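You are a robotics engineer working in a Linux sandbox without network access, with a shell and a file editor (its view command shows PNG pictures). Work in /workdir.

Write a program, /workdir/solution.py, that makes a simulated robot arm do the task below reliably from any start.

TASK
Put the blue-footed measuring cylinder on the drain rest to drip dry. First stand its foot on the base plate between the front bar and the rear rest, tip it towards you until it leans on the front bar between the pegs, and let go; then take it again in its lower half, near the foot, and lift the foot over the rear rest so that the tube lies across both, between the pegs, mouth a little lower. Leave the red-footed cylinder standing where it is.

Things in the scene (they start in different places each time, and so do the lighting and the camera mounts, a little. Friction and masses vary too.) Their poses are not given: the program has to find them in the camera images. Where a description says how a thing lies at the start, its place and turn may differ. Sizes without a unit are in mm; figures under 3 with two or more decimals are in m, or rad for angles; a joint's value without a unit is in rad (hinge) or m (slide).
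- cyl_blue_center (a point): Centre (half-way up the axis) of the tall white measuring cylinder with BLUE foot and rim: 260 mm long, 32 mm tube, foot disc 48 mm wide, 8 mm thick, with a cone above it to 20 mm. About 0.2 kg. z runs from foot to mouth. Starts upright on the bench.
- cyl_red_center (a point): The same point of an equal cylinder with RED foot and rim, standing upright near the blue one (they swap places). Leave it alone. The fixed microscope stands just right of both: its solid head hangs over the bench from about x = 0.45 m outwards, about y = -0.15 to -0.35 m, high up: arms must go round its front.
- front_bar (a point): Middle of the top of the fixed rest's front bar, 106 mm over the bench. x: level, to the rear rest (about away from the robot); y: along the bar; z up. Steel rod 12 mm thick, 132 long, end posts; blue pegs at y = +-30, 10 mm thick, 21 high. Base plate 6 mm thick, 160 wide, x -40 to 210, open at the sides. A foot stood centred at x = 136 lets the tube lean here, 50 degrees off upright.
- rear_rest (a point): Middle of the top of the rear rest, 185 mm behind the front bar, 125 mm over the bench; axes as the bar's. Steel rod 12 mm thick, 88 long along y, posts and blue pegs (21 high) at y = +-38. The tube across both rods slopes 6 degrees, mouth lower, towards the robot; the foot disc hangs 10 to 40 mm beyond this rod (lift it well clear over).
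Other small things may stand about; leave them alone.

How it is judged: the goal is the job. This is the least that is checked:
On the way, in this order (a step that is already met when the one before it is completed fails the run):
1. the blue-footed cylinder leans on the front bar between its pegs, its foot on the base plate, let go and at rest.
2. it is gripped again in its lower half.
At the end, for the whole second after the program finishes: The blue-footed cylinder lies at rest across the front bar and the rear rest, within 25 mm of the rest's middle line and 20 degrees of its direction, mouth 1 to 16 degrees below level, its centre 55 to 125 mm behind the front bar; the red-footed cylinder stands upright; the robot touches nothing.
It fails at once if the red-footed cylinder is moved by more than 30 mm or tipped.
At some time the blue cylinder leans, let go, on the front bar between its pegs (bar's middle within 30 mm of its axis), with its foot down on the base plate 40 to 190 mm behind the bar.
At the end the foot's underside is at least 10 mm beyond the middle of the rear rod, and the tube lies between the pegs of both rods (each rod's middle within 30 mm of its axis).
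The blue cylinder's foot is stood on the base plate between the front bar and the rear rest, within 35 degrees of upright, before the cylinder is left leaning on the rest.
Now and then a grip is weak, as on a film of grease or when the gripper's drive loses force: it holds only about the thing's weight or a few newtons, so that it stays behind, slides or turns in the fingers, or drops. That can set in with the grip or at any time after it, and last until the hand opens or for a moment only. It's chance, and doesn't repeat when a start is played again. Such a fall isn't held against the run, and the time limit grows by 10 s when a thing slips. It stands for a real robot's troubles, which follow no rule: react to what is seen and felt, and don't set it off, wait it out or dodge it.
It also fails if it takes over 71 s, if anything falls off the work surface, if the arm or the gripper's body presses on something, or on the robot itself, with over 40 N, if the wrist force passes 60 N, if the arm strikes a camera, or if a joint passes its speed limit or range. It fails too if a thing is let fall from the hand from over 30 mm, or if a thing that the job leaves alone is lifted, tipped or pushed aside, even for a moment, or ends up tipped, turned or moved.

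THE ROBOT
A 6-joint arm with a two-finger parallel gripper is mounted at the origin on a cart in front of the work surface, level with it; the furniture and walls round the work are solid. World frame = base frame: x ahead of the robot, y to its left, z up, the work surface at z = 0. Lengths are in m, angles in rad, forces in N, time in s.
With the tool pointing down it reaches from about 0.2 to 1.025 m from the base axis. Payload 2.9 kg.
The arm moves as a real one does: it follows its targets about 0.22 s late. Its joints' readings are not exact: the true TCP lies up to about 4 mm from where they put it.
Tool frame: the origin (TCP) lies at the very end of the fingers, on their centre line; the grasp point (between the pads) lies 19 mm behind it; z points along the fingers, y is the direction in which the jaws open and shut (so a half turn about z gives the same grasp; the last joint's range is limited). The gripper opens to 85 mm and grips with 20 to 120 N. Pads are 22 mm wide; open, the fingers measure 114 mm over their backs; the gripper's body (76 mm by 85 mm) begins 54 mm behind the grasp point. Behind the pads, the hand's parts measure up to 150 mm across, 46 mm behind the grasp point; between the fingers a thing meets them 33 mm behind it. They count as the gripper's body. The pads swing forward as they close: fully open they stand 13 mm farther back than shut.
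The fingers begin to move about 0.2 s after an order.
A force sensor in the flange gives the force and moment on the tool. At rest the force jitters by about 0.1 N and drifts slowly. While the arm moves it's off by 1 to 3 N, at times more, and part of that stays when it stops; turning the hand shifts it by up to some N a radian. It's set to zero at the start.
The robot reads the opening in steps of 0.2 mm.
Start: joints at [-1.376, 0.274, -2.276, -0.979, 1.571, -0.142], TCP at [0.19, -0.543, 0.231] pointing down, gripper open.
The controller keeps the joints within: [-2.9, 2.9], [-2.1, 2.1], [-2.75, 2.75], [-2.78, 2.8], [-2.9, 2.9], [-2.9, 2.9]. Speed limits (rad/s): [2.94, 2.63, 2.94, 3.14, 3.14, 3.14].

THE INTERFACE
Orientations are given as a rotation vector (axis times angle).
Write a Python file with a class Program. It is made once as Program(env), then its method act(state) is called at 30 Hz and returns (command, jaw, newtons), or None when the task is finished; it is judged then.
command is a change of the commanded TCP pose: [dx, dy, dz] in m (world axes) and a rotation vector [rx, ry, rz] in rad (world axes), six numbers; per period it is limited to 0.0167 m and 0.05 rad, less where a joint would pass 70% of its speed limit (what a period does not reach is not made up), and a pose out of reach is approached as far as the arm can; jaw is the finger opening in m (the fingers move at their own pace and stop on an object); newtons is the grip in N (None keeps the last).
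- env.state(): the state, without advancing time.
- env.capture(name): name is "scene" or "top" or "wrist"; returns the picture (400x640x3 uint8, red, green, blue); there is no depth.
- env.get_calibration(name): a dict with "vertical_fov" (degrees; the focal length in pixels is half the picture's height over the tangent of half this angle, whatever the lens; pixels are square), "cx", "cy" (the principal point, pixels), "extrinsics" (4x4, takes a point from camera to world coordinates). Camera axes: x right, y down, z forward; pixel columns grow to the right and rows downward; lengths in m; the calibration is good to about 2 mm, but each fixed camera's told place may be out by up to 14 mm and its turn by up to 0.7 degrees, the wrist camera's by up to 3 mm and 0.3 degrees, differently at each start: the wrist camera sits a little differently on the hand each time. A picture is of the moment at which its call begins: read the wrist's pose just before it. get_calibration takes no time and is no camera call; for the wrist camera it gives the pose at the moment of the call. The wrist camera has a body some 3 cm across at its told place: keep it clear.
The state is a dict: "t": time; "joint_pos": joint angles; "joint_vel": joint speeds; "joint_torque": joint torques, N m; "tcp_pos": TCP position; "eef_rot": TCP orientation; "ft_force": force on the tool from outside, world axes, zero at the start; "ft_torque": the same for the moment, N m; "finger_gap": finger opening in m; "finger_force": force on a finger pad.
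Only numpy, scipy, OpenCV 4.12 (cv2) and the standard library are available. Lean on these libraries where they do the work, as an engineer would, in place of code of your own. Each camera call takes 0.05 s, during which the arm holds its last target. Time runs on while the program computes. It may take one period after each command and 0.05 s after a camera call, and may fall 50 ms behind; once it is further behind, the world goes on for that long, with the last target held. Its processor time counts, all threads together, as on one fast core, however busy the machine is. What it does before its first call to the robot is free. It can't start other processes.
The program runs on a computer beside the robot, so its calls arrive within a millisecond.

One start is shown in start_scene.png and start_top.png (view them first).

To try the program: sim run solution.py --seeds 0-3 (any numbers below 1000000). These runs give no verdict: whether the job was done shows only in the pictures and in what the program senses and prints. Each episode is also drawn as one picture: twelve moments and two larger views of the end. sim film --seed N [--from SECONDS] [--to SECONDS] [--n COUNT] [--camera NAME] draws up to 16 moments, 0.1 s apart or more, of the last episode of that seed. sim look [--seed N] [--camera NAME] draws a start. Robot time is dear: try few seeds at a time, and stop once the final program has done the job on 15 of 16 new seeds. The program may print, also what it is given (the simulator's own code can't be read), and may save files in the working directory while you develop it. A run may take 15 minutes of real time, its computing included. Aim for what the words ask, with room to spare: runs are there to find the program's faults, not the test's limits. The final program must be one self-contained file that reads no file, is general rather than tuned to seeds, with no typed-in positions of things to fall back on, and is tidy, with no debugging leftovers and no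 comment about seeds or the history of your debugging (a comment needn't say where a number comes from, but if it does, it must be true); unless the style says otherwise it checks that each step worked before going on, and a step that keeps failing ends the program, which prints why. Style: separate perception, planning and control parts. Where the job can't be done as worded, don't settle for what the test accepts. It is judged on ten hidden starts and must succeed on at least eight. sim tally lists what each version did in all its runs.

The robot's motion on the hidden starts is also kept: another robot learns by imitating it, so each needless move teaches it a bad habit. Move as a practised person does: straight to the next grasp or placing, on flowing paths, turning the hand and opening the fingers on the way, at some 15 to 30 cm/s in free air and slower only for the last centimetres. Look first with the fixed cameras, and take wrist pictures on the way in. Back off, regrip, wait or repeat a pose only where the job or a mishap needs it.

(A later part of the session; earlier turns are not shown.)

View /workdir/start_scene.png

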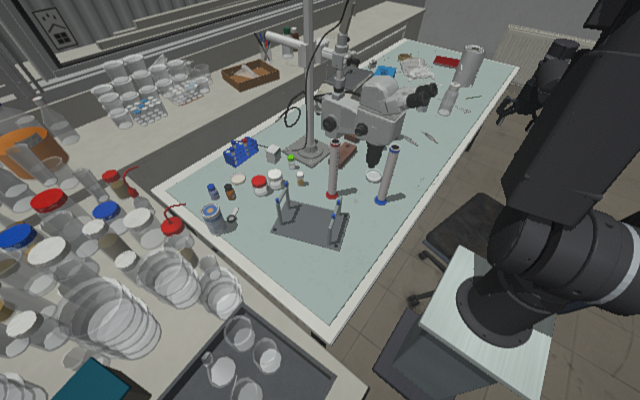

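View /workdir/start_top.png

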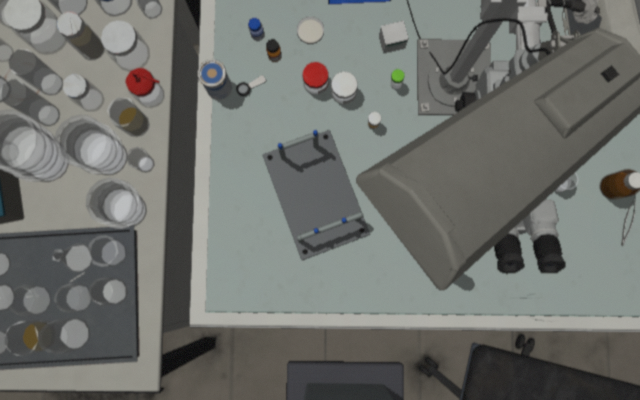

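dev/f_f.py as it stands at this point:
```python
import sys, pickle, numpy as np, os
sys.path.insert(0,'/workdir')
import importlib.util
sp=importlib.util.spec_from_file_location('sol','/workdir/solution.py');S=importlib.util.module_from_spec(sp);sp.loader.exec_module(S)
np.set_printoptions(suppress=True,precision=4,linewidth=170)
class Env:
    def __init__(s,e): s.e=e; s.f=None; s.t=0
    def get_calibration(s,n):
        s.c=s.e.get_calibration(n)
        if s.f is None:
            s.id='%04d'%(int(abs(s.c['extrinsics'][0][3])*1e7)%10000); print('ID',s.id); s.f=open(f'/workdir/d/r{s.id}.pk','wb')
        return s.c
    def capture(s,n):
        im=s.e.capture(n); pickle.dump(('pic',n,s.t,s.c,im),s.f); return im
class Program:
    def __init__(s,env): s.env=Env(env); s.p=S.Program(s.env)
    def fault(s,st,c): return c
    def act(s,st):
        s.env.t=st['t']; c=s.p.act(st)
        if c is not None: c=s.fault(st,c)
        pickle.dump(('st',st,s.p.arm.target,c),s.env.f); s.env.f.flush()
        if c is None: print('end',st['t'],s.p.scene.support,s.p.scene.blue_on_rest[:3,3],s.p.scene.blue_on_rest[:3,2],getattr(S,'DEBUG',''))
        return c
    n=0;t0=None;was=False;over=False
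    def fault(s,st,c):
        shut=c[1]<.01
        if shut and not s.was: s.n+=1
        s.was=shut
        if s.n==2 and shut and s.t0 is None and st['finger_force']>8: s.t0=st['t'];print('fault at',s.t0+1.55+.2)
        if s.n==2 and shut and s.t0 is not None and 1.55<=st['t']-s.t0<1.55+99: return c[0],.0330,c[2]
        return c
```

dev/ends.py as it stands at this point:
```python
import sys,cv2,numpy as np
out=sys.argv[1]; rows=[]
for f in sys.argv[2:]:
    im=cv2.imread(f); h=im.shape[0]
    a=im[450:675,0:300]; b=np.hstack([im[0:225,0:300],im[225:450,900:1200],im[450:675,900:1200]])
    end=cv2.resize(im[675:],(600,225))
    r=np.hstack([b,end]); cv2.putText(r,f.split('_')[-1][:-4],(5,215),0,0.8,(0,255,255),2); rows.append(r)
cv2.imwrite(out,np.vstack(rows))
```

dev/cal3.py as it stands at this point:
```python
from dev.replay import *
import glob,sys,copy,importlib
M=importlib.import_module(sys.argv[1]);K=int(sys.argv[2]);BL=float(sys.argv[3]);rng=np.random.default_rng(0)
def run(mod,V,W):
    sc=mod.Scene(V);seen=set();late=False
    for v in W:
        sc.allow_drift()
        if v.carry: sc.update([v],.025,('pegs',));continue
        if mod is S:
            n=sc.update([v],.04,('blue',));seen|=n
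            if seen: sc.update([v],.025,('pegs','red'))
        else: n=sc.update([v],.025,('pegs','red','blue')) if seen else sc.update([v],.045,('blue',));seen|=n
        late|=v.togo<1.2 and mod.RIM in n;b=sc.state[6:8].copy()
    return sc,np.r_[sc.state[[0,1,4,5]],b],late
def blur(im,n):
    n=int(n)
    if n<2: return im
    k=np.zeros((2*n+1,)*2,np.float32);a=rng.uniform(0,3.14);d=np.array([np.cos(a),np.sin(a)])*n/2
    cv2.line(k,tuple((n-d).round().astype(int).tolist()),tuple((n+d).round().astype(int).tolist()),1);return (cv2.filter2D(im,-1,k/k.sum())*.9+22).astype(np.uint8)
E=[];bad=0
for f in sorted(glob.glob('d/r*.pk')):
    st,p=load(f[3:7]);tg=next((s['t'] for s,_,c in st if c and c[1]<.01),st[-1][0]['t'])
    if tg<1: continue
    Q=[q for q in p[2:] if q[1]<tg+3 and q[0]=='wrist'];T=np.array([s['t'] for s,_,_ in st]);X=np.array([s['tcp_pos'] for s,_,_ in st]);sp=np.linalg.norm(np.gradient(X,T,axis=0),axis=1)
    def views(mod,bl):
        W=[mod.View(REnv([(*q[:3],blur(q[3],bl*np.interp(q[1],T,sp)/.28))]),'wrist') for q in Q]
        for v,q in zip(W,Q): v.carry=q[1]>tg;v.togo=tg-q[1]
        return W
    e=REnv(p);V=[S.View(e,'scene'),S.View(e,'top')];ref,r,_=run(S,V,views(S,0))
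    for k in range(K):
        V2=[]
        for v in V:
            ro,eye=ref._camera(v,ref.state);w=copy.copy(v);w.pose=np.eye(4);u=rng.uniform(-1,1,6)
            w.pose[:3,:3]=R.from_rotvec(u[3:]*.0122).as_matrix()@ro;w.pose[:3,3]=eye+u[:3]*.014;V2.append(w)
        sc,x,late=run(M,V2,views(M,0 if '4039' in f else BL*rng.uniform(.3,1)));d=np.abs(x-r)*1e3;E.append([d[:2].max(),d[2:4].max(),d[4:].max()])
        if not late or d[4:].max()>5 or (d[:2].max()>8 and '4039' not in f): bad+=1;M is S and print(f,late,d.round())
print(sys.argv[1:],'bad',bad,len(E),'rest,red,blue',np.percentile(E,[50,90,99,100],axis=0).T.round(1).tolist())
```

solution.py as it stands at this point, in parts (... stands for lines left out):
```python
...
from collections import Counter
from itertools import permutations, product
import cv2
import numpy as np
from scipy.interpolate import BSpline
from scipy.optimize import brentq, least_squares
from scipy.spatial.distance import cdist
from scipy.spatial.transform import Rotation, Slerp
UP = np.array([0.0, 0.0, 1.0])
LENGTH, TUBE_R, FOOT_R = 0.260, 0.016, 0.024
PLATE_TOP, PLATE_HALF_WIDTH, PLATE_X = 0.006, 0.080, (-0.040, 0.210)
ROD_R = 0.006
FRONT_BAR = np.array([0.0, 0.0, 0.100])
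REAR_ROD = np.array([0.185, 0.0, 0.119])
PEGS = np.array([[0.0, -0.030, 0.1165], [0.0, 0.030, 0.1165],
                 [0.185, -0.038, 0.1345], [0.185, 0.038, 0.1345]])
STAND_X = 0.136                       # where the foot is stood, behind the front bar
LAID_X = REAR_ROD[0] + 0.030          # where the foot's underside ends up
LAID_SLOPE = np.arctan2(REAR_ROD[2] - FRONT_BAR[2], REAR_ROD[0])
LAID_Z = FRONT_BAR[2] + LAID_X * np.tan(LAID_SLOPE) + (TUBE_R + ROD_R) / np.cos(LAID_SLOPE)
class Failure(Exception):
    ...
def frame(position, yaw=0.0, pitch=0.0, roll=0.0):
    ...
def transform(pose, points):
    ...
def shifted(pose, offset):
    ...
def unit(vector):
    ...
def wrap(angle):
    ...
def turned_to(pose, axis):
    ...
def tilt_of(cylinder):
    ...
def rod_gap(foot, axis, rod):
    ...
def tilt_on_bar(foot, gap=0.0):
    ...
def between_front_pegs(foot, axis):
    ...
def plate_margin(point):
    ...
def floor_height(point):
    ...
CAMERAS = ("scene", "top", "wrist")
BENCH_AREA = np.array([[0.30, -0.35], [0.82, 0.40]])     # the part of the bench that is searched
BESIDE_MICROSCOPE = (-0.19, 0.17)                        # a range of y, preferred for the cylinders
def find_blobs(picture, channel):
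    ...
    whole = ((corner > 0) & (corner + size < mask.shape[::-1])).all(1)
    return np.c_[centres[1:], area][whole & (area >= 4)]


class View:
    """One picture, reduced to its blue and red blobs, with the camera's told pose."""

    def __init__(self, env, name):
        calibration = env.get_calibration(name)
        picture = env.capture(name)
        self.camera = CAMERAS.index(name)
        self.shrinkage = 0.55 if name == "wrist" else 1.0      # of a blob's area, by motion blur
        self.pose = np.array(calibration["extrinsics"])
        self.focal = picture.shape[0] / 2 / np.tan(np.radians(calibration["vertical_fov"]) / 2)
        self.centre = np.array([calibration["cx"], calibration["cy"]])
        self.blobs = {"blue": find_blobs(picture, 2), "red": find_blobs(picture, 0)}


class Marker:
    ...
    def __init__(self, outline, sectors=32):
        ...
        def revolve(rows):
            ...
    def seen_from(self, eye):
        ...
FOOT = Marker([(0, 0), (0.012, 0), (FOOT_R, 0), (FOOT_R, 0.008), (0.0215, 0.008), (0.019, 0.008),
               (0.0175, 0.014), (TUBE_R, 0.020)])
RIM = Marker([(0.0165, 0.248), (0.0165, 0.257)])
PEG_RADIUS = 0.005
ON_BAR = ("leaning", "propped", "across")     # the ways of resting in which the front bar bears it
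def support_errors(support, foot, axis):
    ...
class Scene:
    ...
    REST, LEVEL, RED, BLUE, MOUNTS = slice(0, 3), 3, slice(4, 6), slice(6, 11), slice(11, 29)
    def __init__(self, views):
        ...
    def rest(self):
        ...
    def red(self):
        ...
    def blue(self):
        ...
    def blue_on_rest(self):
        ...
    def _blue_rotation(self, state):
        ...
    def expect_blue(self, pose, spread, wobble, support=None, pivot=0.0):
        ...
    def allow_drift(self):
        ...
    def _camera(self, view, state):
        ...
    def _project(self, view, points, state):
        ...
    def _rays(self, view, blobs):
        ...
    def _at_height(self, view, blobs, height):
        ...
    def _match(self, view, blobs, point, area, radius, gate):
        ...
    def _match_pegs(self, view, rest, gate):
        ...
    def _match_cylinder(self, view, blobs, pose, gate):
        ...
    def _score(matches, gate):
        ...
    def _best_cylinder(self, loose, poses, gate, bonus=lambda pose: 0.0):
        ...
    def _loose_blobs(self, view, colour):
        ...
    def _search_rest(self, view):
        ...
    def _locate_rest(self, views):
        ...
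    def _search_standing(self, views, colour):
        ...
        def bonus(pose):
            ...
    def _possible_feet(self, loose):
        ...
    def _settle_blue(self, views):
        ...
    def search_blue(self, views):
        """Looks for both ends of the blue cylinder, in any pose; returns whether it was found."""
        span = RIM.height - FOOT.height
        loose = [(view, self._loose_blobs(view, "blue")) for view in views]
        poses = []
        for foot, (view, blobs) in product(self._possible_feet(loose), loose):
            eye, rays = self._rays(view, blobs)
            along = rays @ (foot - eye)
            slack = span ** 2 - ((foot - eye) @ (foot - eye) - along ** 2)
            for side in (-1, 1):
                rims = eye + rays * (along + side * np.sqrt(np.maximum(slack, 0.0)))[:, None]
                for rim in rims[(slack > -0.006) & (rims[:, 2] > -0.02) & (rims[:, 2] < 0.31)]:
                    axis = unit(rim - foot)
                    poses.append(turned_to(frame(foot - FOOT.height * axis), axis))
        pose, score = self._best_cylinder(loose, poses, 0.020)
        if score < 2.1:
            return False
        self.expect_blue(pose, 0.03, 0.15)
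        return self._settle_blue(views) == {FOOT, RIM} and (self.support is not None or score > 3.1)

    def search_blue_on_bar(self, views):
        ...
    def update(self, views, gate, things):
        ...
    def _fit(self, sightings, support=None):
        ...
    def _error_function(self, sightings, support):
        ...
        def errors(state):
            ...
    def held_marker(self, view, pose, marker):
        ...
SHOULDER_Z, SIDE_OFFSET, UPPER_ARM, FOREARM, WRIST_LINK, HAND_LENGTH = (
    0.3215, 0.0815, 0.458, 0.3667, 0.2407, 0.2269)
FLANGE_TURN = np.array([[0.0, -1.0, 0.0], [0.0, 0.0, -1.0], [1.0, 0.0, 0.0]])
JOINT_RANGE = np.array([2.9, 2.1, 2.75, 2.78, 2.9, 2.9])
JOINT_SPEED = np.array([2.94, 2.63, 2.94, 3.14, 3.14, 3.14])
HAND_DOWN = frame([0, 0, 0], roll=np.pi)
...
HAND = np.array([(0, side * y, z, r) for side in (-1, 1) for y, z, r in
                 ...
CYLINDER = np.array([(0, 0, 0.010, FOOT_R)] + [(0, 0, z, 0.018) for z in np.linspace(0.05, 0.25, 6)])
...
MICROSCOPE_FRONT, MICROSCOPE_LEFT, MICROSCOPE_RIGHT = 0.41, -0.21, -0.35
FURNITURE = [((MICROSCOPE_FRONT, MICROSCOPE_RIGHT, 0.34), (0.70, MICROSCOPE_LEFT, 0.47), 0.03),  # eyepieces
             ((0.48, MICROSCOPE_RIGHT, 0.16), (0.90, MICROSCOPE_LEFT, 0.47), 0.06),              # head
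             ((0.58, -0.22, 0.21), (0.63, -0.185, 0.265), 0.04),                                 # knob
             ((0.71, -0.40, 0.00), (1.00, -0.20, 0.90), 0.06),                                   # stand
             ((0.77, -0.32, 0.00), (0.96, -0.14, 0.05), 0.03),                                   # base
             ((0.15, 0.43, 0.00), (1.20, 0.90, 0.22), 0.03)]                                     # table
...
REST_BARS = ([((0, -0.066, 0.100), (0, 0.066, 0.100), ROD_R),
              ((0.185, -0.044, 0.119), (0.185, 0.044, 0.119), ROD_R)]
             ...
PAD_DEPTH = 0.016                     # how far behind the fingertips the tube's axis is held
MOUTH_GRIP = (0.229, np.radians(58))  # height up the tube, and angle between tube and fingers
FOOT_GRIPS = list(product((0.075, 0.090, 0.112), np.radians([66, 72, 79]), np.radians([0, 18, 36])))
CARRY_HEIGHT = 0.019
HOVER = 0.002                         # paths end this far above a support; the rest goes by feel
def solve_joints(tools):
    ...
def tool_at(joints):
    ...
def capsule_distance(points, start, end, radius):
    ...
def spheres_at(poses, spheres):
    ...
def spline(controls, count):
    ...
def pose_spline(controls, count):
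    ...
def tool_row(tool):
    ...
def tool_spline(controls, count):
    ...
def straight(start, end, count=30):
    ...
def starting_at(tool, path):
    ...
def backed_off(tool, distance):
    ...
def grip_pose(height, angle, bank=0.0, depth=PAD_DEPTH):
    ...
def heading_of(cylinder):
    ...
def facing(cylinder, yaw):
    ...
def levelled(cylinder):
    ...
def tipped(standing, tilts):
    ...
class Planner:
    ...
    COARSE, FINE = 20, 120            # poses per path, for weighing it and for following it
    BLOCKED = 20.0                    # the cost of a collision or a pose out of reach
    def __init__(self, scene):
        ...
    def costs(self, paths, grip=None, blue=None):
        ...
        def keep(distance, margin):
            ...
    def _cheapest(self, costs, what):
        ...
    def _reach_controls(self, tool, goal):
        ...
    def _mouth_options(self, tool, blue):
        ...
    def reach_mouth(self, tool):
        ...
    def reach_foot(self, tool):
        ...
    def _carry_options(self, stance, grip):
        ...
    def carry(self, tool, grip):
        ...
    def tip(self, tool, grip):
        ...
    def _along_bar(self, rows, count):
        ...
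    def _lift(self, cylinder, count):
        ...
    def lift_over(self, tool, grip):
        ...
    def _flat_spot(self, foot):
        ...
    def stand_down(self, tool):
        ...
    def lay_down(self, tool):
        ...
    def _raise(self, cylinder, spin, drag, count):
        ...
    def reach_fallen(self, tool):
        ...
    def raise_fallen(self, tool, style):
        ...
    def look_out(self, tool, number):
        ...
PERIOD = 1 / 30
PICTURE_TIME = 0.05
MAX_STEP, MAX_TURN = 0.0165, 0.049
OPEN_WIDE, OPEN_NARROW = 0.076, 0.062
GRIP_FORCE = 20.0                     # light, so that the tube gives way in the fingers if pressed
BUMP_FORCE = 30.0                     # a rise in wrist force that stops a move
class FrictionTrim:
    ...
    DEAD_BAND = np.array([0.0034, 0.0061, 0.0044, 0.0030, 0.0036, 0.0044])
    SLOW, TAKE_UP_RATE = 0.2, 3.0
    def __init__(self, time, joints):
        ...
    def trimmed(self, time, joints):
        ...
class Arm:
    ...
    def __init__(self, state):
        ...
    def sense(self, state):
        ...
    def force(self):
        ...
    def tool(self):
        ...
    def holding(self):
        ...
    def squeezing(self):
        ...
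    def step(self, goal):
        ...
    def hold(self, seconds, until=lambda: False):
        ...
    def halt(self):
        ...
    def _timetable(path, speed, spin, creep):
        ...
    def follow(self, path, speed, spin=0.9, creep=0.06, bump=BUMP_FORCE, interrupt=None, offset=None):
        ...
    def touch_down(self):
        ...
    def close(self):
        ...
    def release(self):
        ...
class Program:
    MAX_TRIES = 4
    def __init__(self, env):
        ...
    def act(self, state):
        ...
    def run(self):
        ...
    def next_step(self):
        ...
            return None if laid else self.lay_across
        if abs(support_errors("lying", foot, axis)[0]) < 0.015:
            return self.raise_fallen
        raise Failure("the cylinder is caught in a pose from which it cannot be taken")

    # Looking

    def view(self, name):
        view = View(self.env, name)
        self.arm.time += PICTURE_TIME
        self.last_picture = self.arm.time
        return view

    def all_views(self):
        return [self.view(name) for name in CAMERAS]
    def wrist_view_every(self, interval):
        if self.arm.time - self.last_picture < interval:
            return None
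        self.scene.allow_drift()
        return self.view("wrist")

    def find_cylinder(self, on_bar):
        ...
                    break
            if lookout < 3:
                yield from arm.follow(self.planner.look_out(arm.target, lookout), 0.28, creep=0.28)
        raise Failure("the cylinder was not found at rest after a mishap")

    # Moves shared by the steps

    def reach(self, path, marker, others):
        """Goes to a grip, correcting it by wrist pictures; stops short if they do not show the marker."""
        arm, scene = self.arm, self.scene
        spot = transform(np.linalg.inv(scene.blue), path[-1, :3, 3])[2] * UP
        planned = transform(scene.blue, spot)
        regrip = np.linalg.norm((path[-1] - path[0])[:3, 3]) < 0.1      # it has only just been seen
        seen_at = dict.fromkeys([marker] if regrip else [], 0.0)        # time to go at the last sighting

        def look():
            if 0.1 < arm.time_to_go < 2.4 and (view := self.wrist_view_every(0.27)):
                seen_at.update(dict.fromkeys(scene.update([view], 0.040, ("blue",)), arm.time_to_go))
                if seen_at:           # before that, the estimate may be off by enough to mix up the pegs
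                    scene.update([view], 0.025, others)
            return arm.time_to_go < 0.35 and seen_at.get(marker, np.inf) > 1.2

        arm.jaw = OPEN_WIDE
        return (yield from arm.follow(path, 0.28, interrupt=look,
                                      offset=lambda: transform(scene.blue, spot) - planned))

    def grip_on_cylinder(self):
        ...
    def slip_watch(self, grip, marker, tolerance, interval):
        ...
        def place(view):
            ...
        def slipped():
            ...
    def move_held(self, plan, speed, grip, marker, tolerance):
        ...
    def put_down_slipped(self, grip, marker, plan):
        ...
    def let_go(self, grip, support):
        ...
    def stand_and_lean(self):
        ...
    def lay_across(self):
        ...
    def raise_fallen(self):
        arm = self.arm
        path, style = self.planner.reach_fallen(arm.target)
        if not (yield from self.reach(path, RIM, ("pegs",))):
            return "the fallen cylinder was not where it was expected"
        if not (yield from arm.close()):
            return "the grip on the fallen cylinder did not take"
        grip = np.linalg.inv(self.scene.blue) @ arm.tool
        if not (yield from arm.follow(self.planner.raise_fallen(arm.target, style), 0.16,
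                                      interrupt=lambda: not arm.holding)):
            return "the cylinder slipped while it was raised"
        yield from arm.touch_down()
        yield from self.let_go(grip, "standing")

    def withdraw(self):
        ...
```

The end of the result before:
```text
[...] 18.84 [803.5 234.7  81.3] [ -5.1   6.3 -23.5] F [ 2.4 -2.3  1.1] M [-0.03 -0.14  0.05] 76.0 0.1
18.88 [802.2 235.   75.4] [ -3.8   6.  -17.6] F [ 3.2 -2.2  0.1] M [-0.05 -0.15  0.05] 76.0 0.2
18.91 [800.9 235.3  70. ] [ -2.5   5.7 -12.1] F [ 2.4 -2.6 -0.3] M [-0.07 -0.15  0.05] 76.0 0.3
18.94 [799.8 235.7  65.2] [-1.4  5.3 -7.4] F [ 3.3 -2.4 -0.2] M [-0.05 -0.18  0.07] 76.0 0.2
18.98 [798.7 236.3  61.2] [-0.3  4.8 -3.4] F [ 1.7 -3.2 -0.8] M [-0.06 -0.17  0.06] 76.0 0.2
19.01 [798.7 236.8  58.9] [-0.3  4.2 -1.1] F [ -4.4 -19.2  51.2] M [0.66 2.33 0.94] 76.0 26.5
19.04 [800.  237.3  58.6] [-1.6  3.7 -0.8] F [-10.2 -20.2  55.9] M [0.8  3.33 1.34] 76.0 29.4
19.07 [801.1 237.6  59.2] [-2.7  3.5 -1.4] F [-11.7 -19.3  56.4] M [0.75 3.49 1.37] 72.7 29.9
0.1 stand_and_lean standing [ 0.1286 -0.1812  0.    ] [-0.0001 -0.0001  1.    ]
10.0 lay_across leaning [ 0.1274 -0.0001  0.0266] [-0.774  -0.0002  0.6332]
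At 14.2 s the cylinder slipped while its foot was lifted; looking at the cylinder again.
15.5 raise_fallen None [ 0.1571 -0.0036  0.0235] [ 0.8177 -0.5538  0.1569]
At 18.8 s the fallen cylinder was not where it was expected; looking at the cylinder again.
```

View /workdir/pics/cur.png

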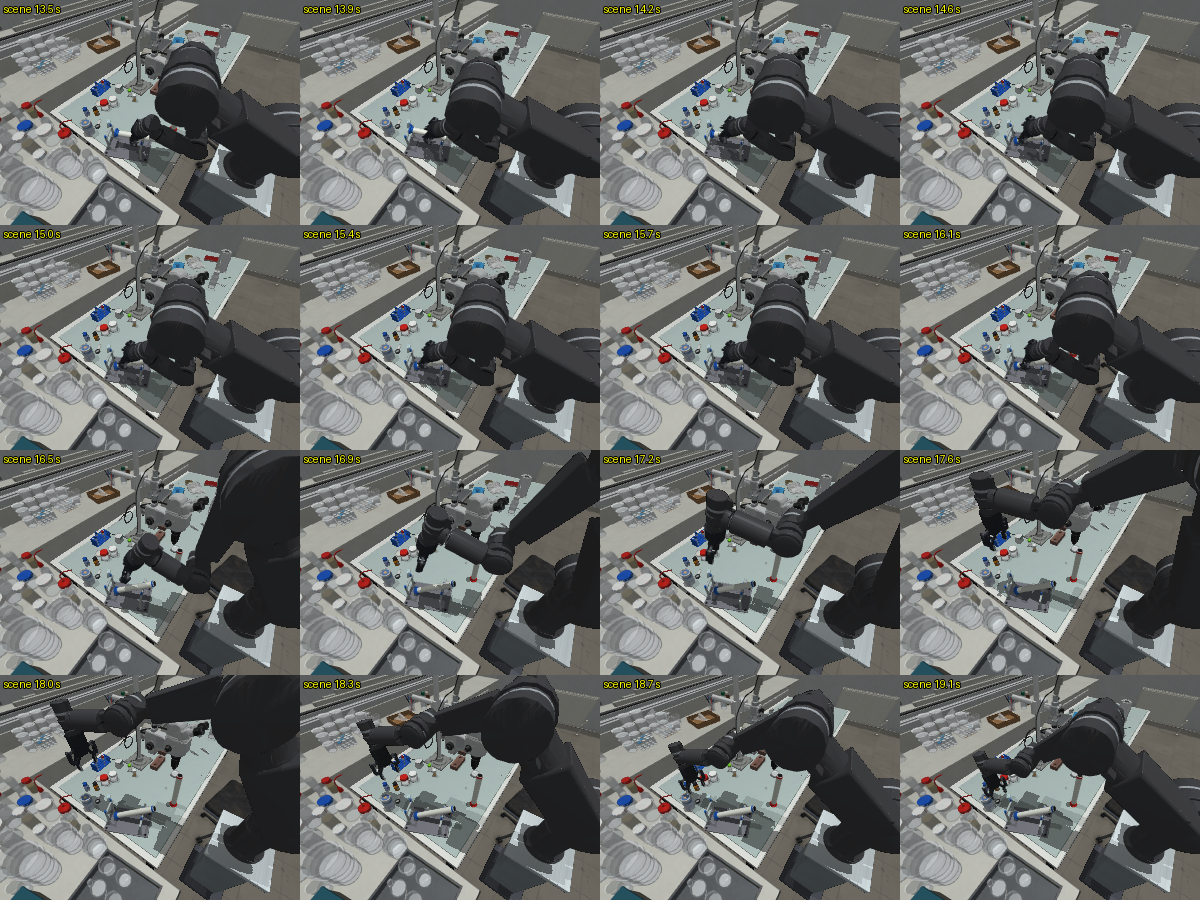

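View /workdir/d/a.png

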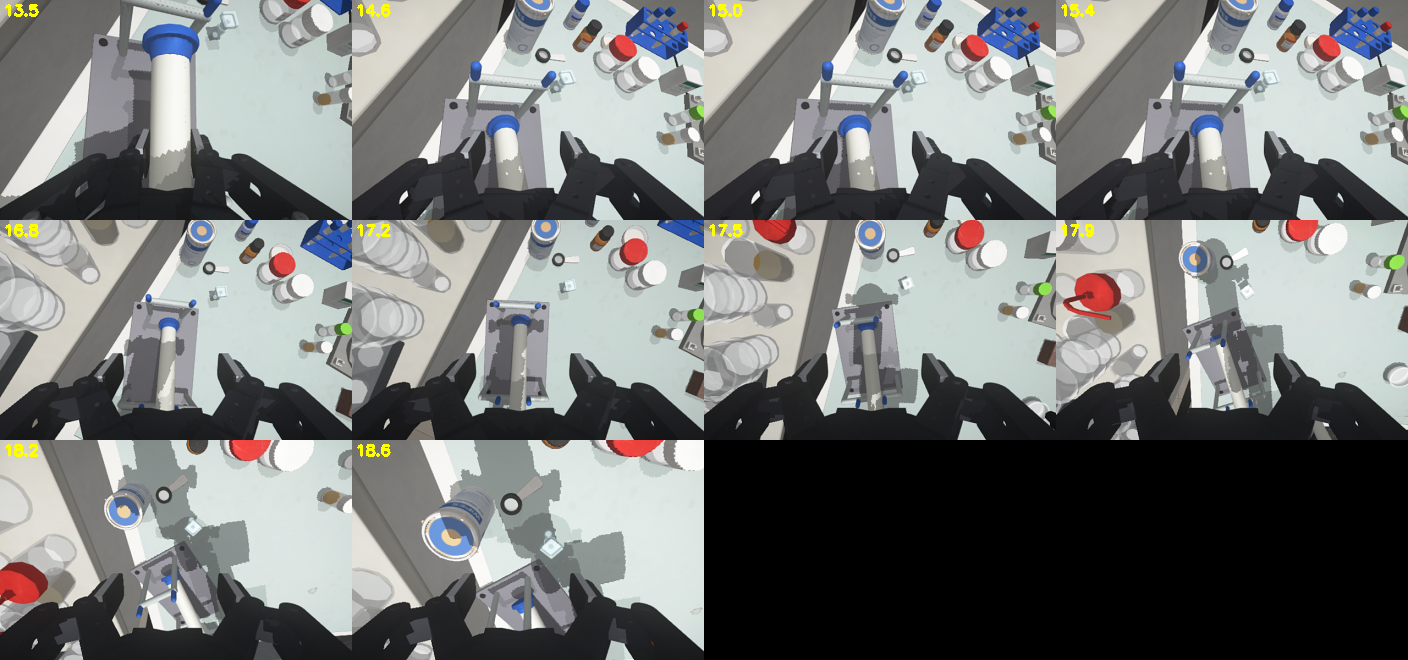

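```bash
cd /workdir && python3 - <<'E'
s=open('solution.py').read()
def rep(a,b):
    global s
    assert s.count(a)==1,a
    s=s.replace(a,b)
rep("    def __init__(self, env, name):\n        calibration","    def __init__(self, env, name, moving=False):\n        calibration")
rep('''0.55 if name == "wrist" else 1.0      # of''','''0.55 if moving else 1.0      # of''')
rep('''    def view(self, name):
        view = View(self.env, name)
''','''    def view(self, name, moving=False):
        view = View(self.env, name, moving)
''')
rep('''        self.scene.allow_drift()
        return self.view("wrist")''','''        self.scene.allow_drift()
        return self.view("wrist", moving=True)''')
rep('''        return self._settle_blue(views) == {FOOT, RIM} and (self.support is not None or score > 3.1)
''','''        seen = self._settle_blue(views)
        if self.support in ("lying", None):       # only the fixed cameras can tell it from clutter
            seen &= self.update([view for view in views if CAMERAS[view.camera] != "wrist"], 0.020, ("blue",))
        return seen == {FOOT, RIM} and (self.support is not None or score > 3.1)
''')
rep('''    def reach(self, path, marker, others):
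        """Goes to a grip, correcting it by wrist pictures; stops short if they do not show the marker."""''',
'''    def reach(self, path, marker, others, deadline=0.35):
        """Goes to a grip, correcting it by wrist pictures.

        Stops short, `deadline` seconds before the end, if they have not shown the marker lately.
        """''')
rep("arm.time_to_go < 0.35 and seen_at.get(marker, np.inf) > 1.2","arm.time_to_go < deadline and seen_at.get(marker, np.inf) > deadline + 0.85")
rep('self.reach(path, RIM, ("pegs",))','self.reach(path, RIM, ("pegs",), deadline=0.8)')
open('solution.py','w').write(s)
E
sed -i "s/sp)\/.28))\]),'wrist')/sp)\/.28))]),'wrist',True)/" dev/cal3.py
cat > dev/qc.py <<'E'
from dev.replay import *
import sys
o=S.Program.next_step
def ns(s):
    r=o(s);print(round(s.arm.time,1),r and r.__name__,s.scene.support,s.scene.blue_on_rest[:3,3],s.scene.blue_on_rest[:3,2]);return r
S.Program.next_step=ns
u=S.Scene.update
def up(self,v,g,t):
    r=u(self,v,g,t)
    if g==.04: print('      ',round(P0[0].arm.time_to_go,2),['FR'[m is S.RIM] for m in r])
    return r
S.Scene.update=up;P0=[];i0=S.Program.__init__
def ini(s,e): i0(s,e);P0.append(s)
S.Program.__init__=ini
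try: replay(sys.argv[1],float(sys.argv[2]))
except (AssertionError,IndexError): print('diverged')
E
python3 -m dev.qc 3611 16; python3 -m dev.qc 4584 40 | tr '\n' ';' | sed 's/  */ /g'; echo; python3 -m dev.cal3 solution 8 16
```

```text
0.1 stand_and_lean standing [ 0.1286 -0.1812  0.    ] [-0.0001 -0.0001  1.    ]
       2.39 []
       2.04 []
       1.69 []
       1.34 []
       0.99 ['R']
       0.64 ['R']
       0.29 ['R']
10.0 lay_across leaning [ 0.1274 -0.0001  0.0266] [-0.774  -0.0002  0.6332]
       1.45 ['R']
       1.1 ['R']
       0.75 ['F']
       0.4 ['F']
At 14.2 s the cylinder slipped while its foot was lifted; looking at the cylinder again.
15.2 lay_across leaning [ 0.1612 -0.0086  0.0264] [-0.8513 -0.001   0.5247]
diverged
0.1 stand_and_lean standing [-0.1968 -0.2621 0.0001] [ 0.0001 -0. 1. ]; 2.38 ['F']; 2.03 ['F', 'R']; 1.68 ['F', 'R']; 1.33 ['F', 'R']; 0.98 ['F', 'R']; 0.63 ['R']; 0.28 ['R'];diverged;
['solution', '8', '16'] bad 0 160 rest,red,blue [[0.9, 2.7, 4.7, 6.4], [1.1, 3.0, 5.0, 5.4], [1.0, 2.2, 4.0, 4.5]]
```

```bash
cd /workdir && python3 -m pyflakes solution.py; awk 'length>112' solution.py; sim run dev/f_f.py --seeds 13 | grep -v drawn; sim run dev/f_t.py --seeds 5| grep -v drawn
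```

```text
seed 13: ran (21.77 s, 0.39 s of it while the program computed)
  peaks (forces smoothed over 0.04 s; joint_speed as a share of its limit): {'wrist_N': 27.34, 'joint_speed': 0.46}
  printed:
    ID 3611
    fault at 13.6667
    At 14.0 s the cylinder slipped while its foot was lifted; looking at the cylinder again.
    end 20.325 across [0.2158 0.0006 0.1444] [-0.9946  0.0033 -0.1033] 
1 run
seed 5: ran (23.95 s, 0.07 s of it while the program computed)
  peaks (forces smoothed over 0.04 s; joint_speed as a share of its limit): {'wrist_N': 31.01, 'joint_speed': 0.46}
  printed:
    ID 4584
    fault at 5.8833
    At 6.7 s the cylinder slipped while it was carried; looking at the cylinder again.
    end 22.5 across [0.2156 0.0004 0.1444] [-0.9947  0.0058 -0.1029] 
1 run
```

```bash
cd /workdir && sed -i "s/s.t0<1.75/s.t0<1.85/" dev/f_t.py && cat >> dev/f_t.py <<'E'
_o=S.Program.next_step
def _ns(s):
    r=_o(s);print(round(s.arm.time,1),r and r.__name__,s.scene.support,s.scene.blue_on_rest[:3,3],s.scene.blue_on_rest[:3,2]);return r
S.Program.next_step=_ns
E
sim run dev/f_t.py --seeds 5
```

```text
seed 5: ran (33.15 s, 0.58 s of it while the program computed)
  peaks (forces smoothed over 0.04 s; joint_speed as a share of its limit): {'wrist_N': 25.32, 'joint_speed': 0.46}
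  printed:
    ID 4584
    0.1 stand_and_lean standing [-0.1968 -0.2621  0.0001] [ 0.0001 -0.      1.    ]
    fault at 5.8833
    At 6.9 s the cylinder slipped while it was carried; looking at the cylinder again.
    7.7 raise_fallen lying [-0.0591 -0.2062  0.024 ] [ 0.9958 -0.0859 -0.0309]
    15.7 stand_and_lean standing [ 0.0742 -0.2189  0.0032] [0.0026 0.0006 1.    ]
    26.2 lay_across leaning [ 0.1277 -0.0005  0.0272] [-0.7748 -0.0002  0.6322]
    31.9 None across [0.2159 0.0018 0.1445] [-0.9947 -0.0055 -0.103 ]
    end 31.7 across [0.2159 0.0018 0.1445] [-0.9947 -0.0055 -0.103 ] 
seed 5 drawn, picture: /workdir/pics/film_124_5.png
1 run
```

```bash
cd /workdir && md5sum solution.py; sim run solution.py --seeds 500-505 | tee d/m1.txt | grep -v drawn; python3 dev/ends.py pics/e6.png $(grep -o '/workdir/pics/film[^ ]*png' d/m1.txt)
```

View /workdir/pics/e6.png

```text
96e5c5e90fdc40ee8fb475293959372f  solution.py
seed 500: ran (16.75 s)
  peaks (forces smoothed over 0.04 s; joint_speed as a share of its limit): {'wrist_N': 18.66, 'joint_speed': 0.46}
seed 501: ran (16.36 s, 0.14 s of it while the program computed)
  peaks (forces smoothed over 0.04 s; joint_speed as a share of its limit): {'wrist_N': 24.4, 'joint_speed': 0.47}
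seed 502: ran (16.3 s, 0.17 s of it while the program computed)
  peaks (forces smoothed over 0.04 s; joint_speed as a share of its limit): {'wrist_N': 21.67, 'joint_speed': 0.46}
seed 503: ran (16.63 s, 0.15 s of it while the program computed)
  peaks (forces smoothed over 0.04 s; joint_speed as a share of its limit): {'wrist_N': 24.11, 'joint_speed': 0.46}
seed 504: ran (16.78 s, 0.07 s of it while the program computed)
  peaks (forces smoothed over 0.04 s; joint_speed as a share of its limit): {'wrist_N': 15.15, 'joint_speed': 0.46}
seed 505: ran (16.57 s, 0.16 s of it while the program computed)
  peaks (forces smoothed over 0.04 s; joint_speed as a share of its limit): {'wrist_N': 23.49, 'joint_speed': 0.46}
6 run
```

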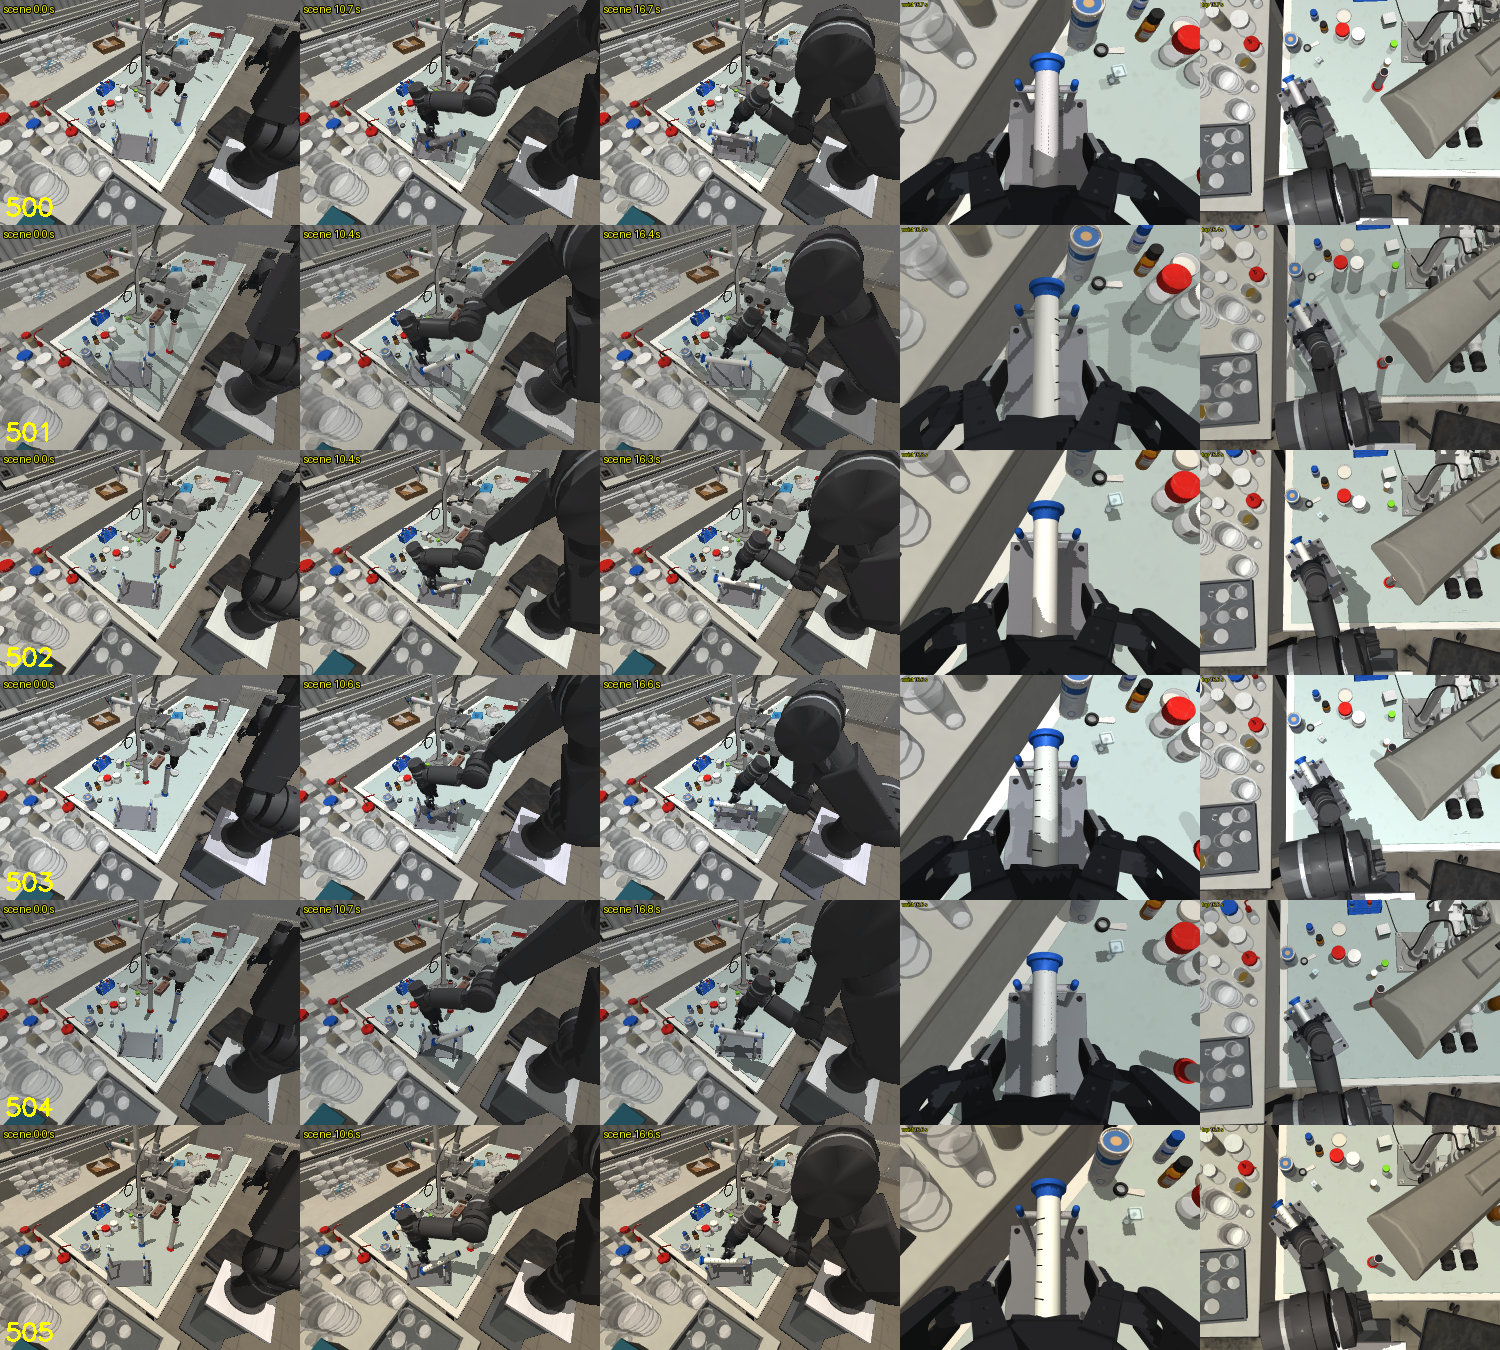

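```bash
cd /workdir && sim run solution.py --seeds 506-510 | tee d/m2.txt | grep -v drawn; python3 dev/ends.py pics/e7.png $(grep -o '/workdir/pics/film[^ ]*png' d/m2.txt)
```

View /workdir/pics/e7.png

```text
seed 506: ran (16.54 s, 0.11 s of it while the program computed)
  peaks (forces smoothed over 0.04 s; joint_speed as a share of its limit): {'wrist_N': 24.98, 'joint_speed': 0.46}
seed 507: ran (19.55 s)
  peaks (forces smoothed over 0.04 s; joint_speed as a share of its limit): {'wrist_N': 14.66, 'joint_speed': 0.47}
seed 508: ran (20.53 s, 0.17 s of it while the program computed)
  peaks (forces smoothed over 0.04 s; joint_speed as a share of its limit): {'wrist_N': 23.28, 'joint_speed': 0.46}
  printed:
    At 7.6 s the cylinder slipped while it was carried; looking at the cylinder again.
seed 509: ran (19.72 s, 0.07 s of it while the program computed)
  peaks (forces smoothed over 0.04 s; joint_speed as a share of its limit): {'wrist_N': 22.53, 'joint_speed': 0.46}
seed 510: ran (17.33 s, 0.08 s of it while the program computed)
  peaks (forces smoothed over 0.04 s; joint_speed as a share of its limit): {'wrist_N': 19.65, 'joint_speed': 0.46}
5 run
```

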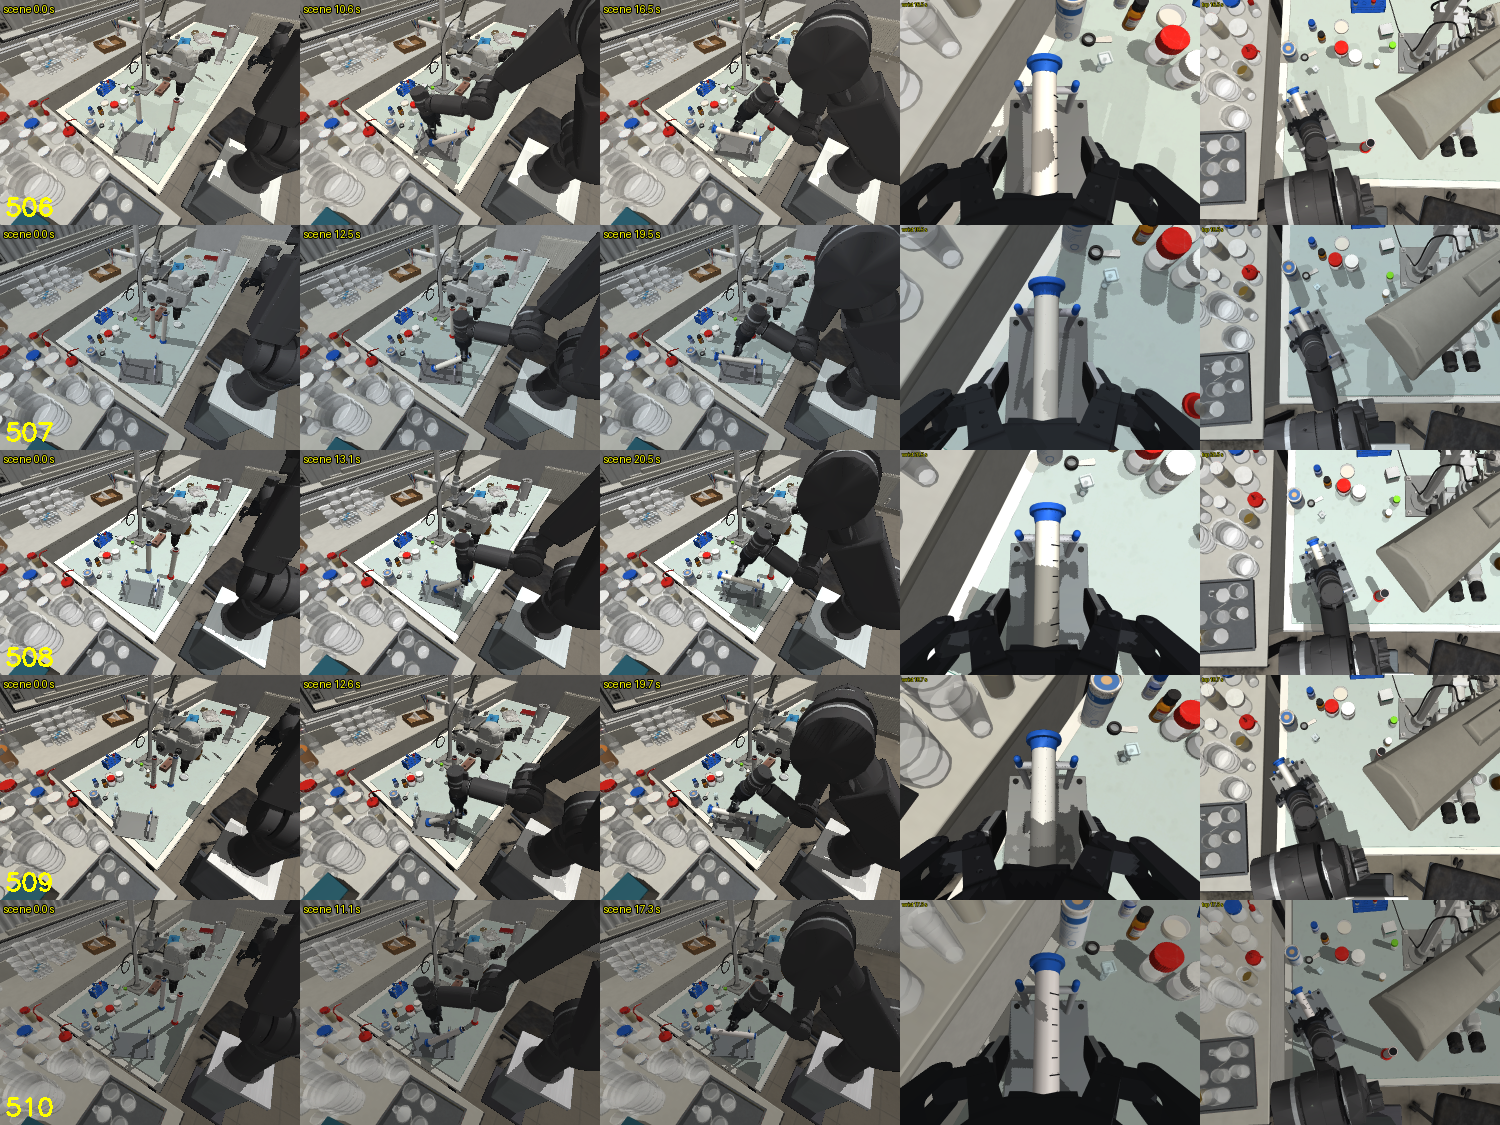

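```bash
cd /workdir && sim run solution.py --seeds 511-515 | tee d/m3.txt | grep -v drawn; python3 dev/ends.py pics/e8.png $(grep -o '/workdir/pics/film[^ ]*png' d/m3.txt); md5sum solution.py; sim tally | tail -30; grep -n "seed\|open(\|pickle\|DEBUG" solution.py
```

View /workdir/pics/e8.png

```text
seed 511: ran (17.83 s, 0.07 s of it while the program computed)
  peaks (forces smoothed over 0.04 s; joint_speed as a share of its limit): {'wrist_N': 19.88, 'joint_speed': 0.46}
seed 512: ran (18.95 s, 0.05 s of it while the program computed)
  peaks (forces smoothed over 0.04 s; joint_speed as a share of its limit): {'wrist_N': 20.05, 'joint_speed': 0.46}
seed 513: ran (17.53 s, 0.07 s of it while the program computed)
  peaks (forces smoothed over 0.04 s; joint_speed as a share of its limit): {'wrist_N': 17.69, 'joint_speed': 0.46}
seed 514: ran (16.42 s, 0.1 s of it while the program computed)
  peaks (forces smoothed over 0.04 s; joint_speed as a share of its limit): {'wrist_N': 28.42, 'joint_speed': 0.46}
seed 515: ran (17.23 s, 0.05 s of it while the program computed)
  peaks (forces smoothed over 0.04 s; joint_speed as a share of its limit): {'wrist_N': 14.76, 'joint_speed': 0.46}
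5 run
96e5c5e90fdc40ee8fb475293959372f  solution.py
versions 1-9: 31 runs
version 10, dev/f_f.py: 7 runs, on seeds 13; peak wrist force 60 N, highest fall 68 mm, largest shift of a thing to be left alone 1 mm
version 11, dev/f_g.py: 1 runs, on seeds 14; peak wrist force 24 N, highest fall 8 mm, largest shift of a thing to be left alone 0 mm
version 12, dev/f_h.py: 1 runs, on seeds 15; peak wrist force 20 N, highest fall 5 mm, largest shift of a thing to be left alone 0 mm
version 13, dev/f_t.py: 2 runs, on seeds 2,5; peak wrist force 26 N, highest fall 11 mm, largest shift of a thing to be left alone 0 mm
version 14, dev/f_t.py: 5 runs, on seeds 5; peak wrist force 32 N, highest fall 58 mm, largest shift of a thing to be left alone 0 mm
version 15, solution.py: 16 runs, on seeds 100-115; peak wrist force 39 N, highest fall 5 mm, largest shift of a thing to be left alone 0 mm
version 16, solution.py: 6 runs, on seeds 200-205; peak wrist force 33 N, highest fall 548 mm, largest shift of a thing to be left alone 0 mm
version 17, dev/snap.py: 41 runs, on seeds 203,300-339; peak wrist force 0 N, highest fall 0 mm, largest shift of a thing to be left alone 0 mm
version 18, solution.py: 12 runs, on seeds 203,400-410; peak wrist force 31 N, highest fall 2 mm, largest shift of a thing to be left alone 0 mm
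version 19, dev/short.py: 1 runs, on seeds 405; peak wrist force 2 N, highest fall 0 mm, largest shift of a thing to be left alone 0 mm
version 20, dev/f_t.py: 1 runs, on seeds 5; peak wrist force 25 N, highest fall 54 mm, largest shift of a thing to be left alone 3 mm
version 21, solution.py as it stands: 16 runs, on seeds 500-515; peak wrist force 28 N, highest fall 2 mm, largest shift of a thing to be left alone 0 mm
```

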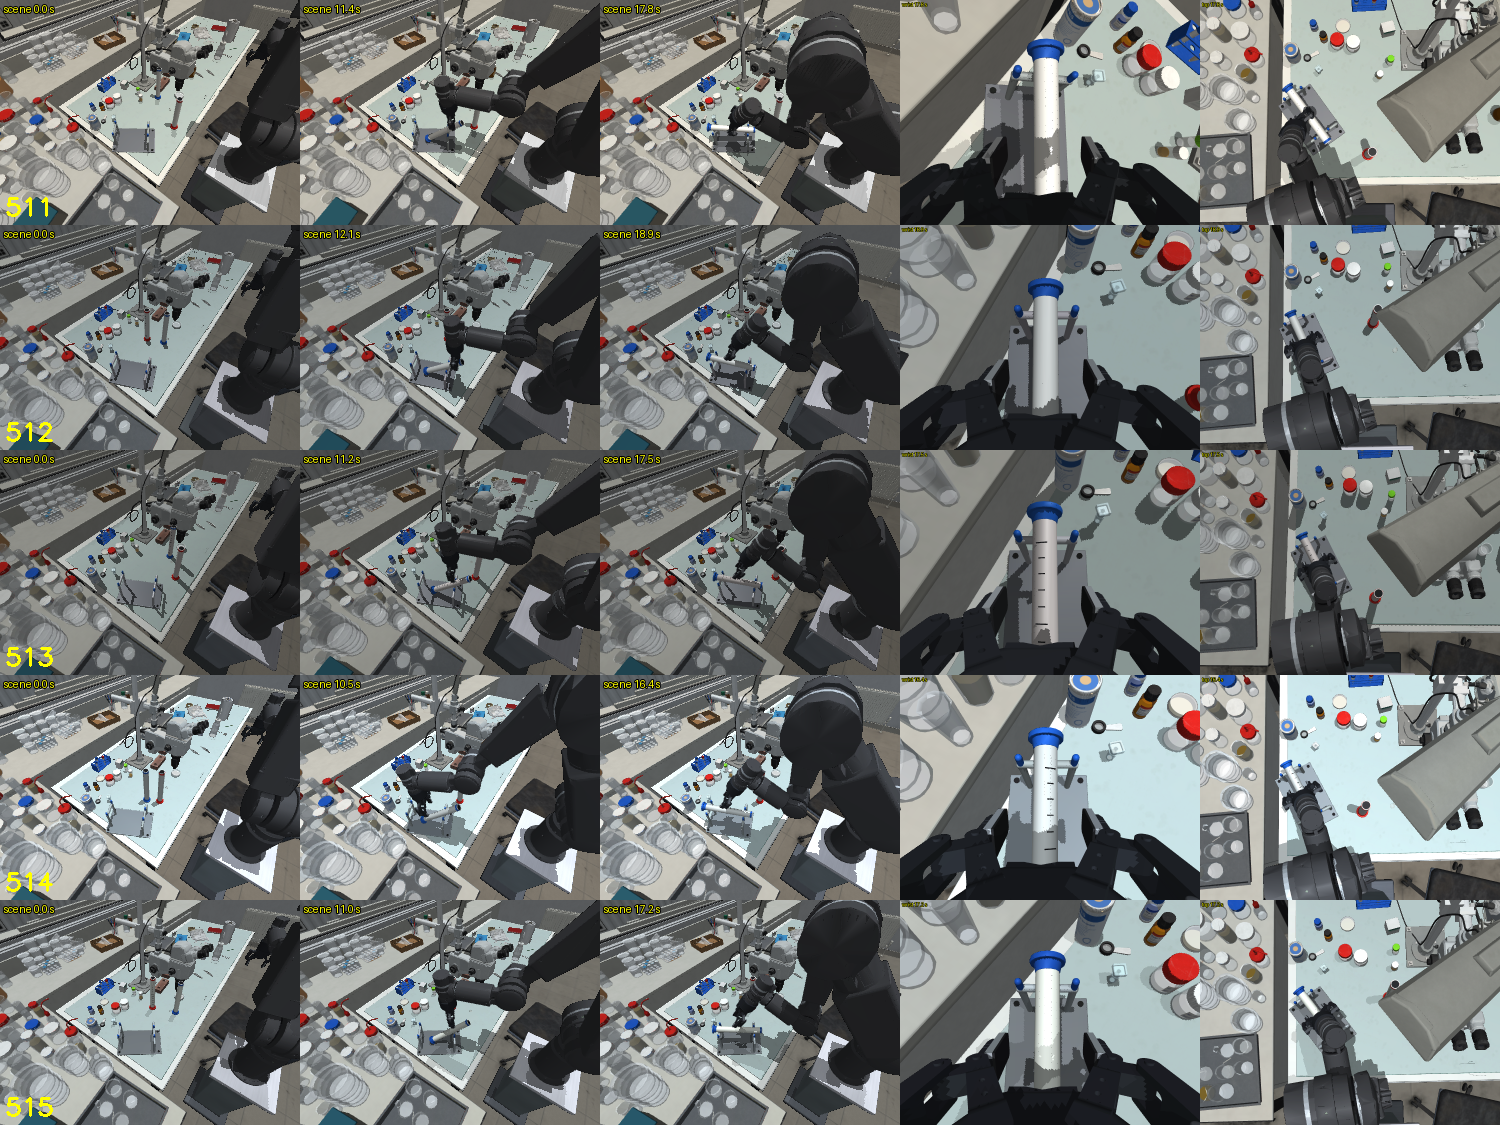

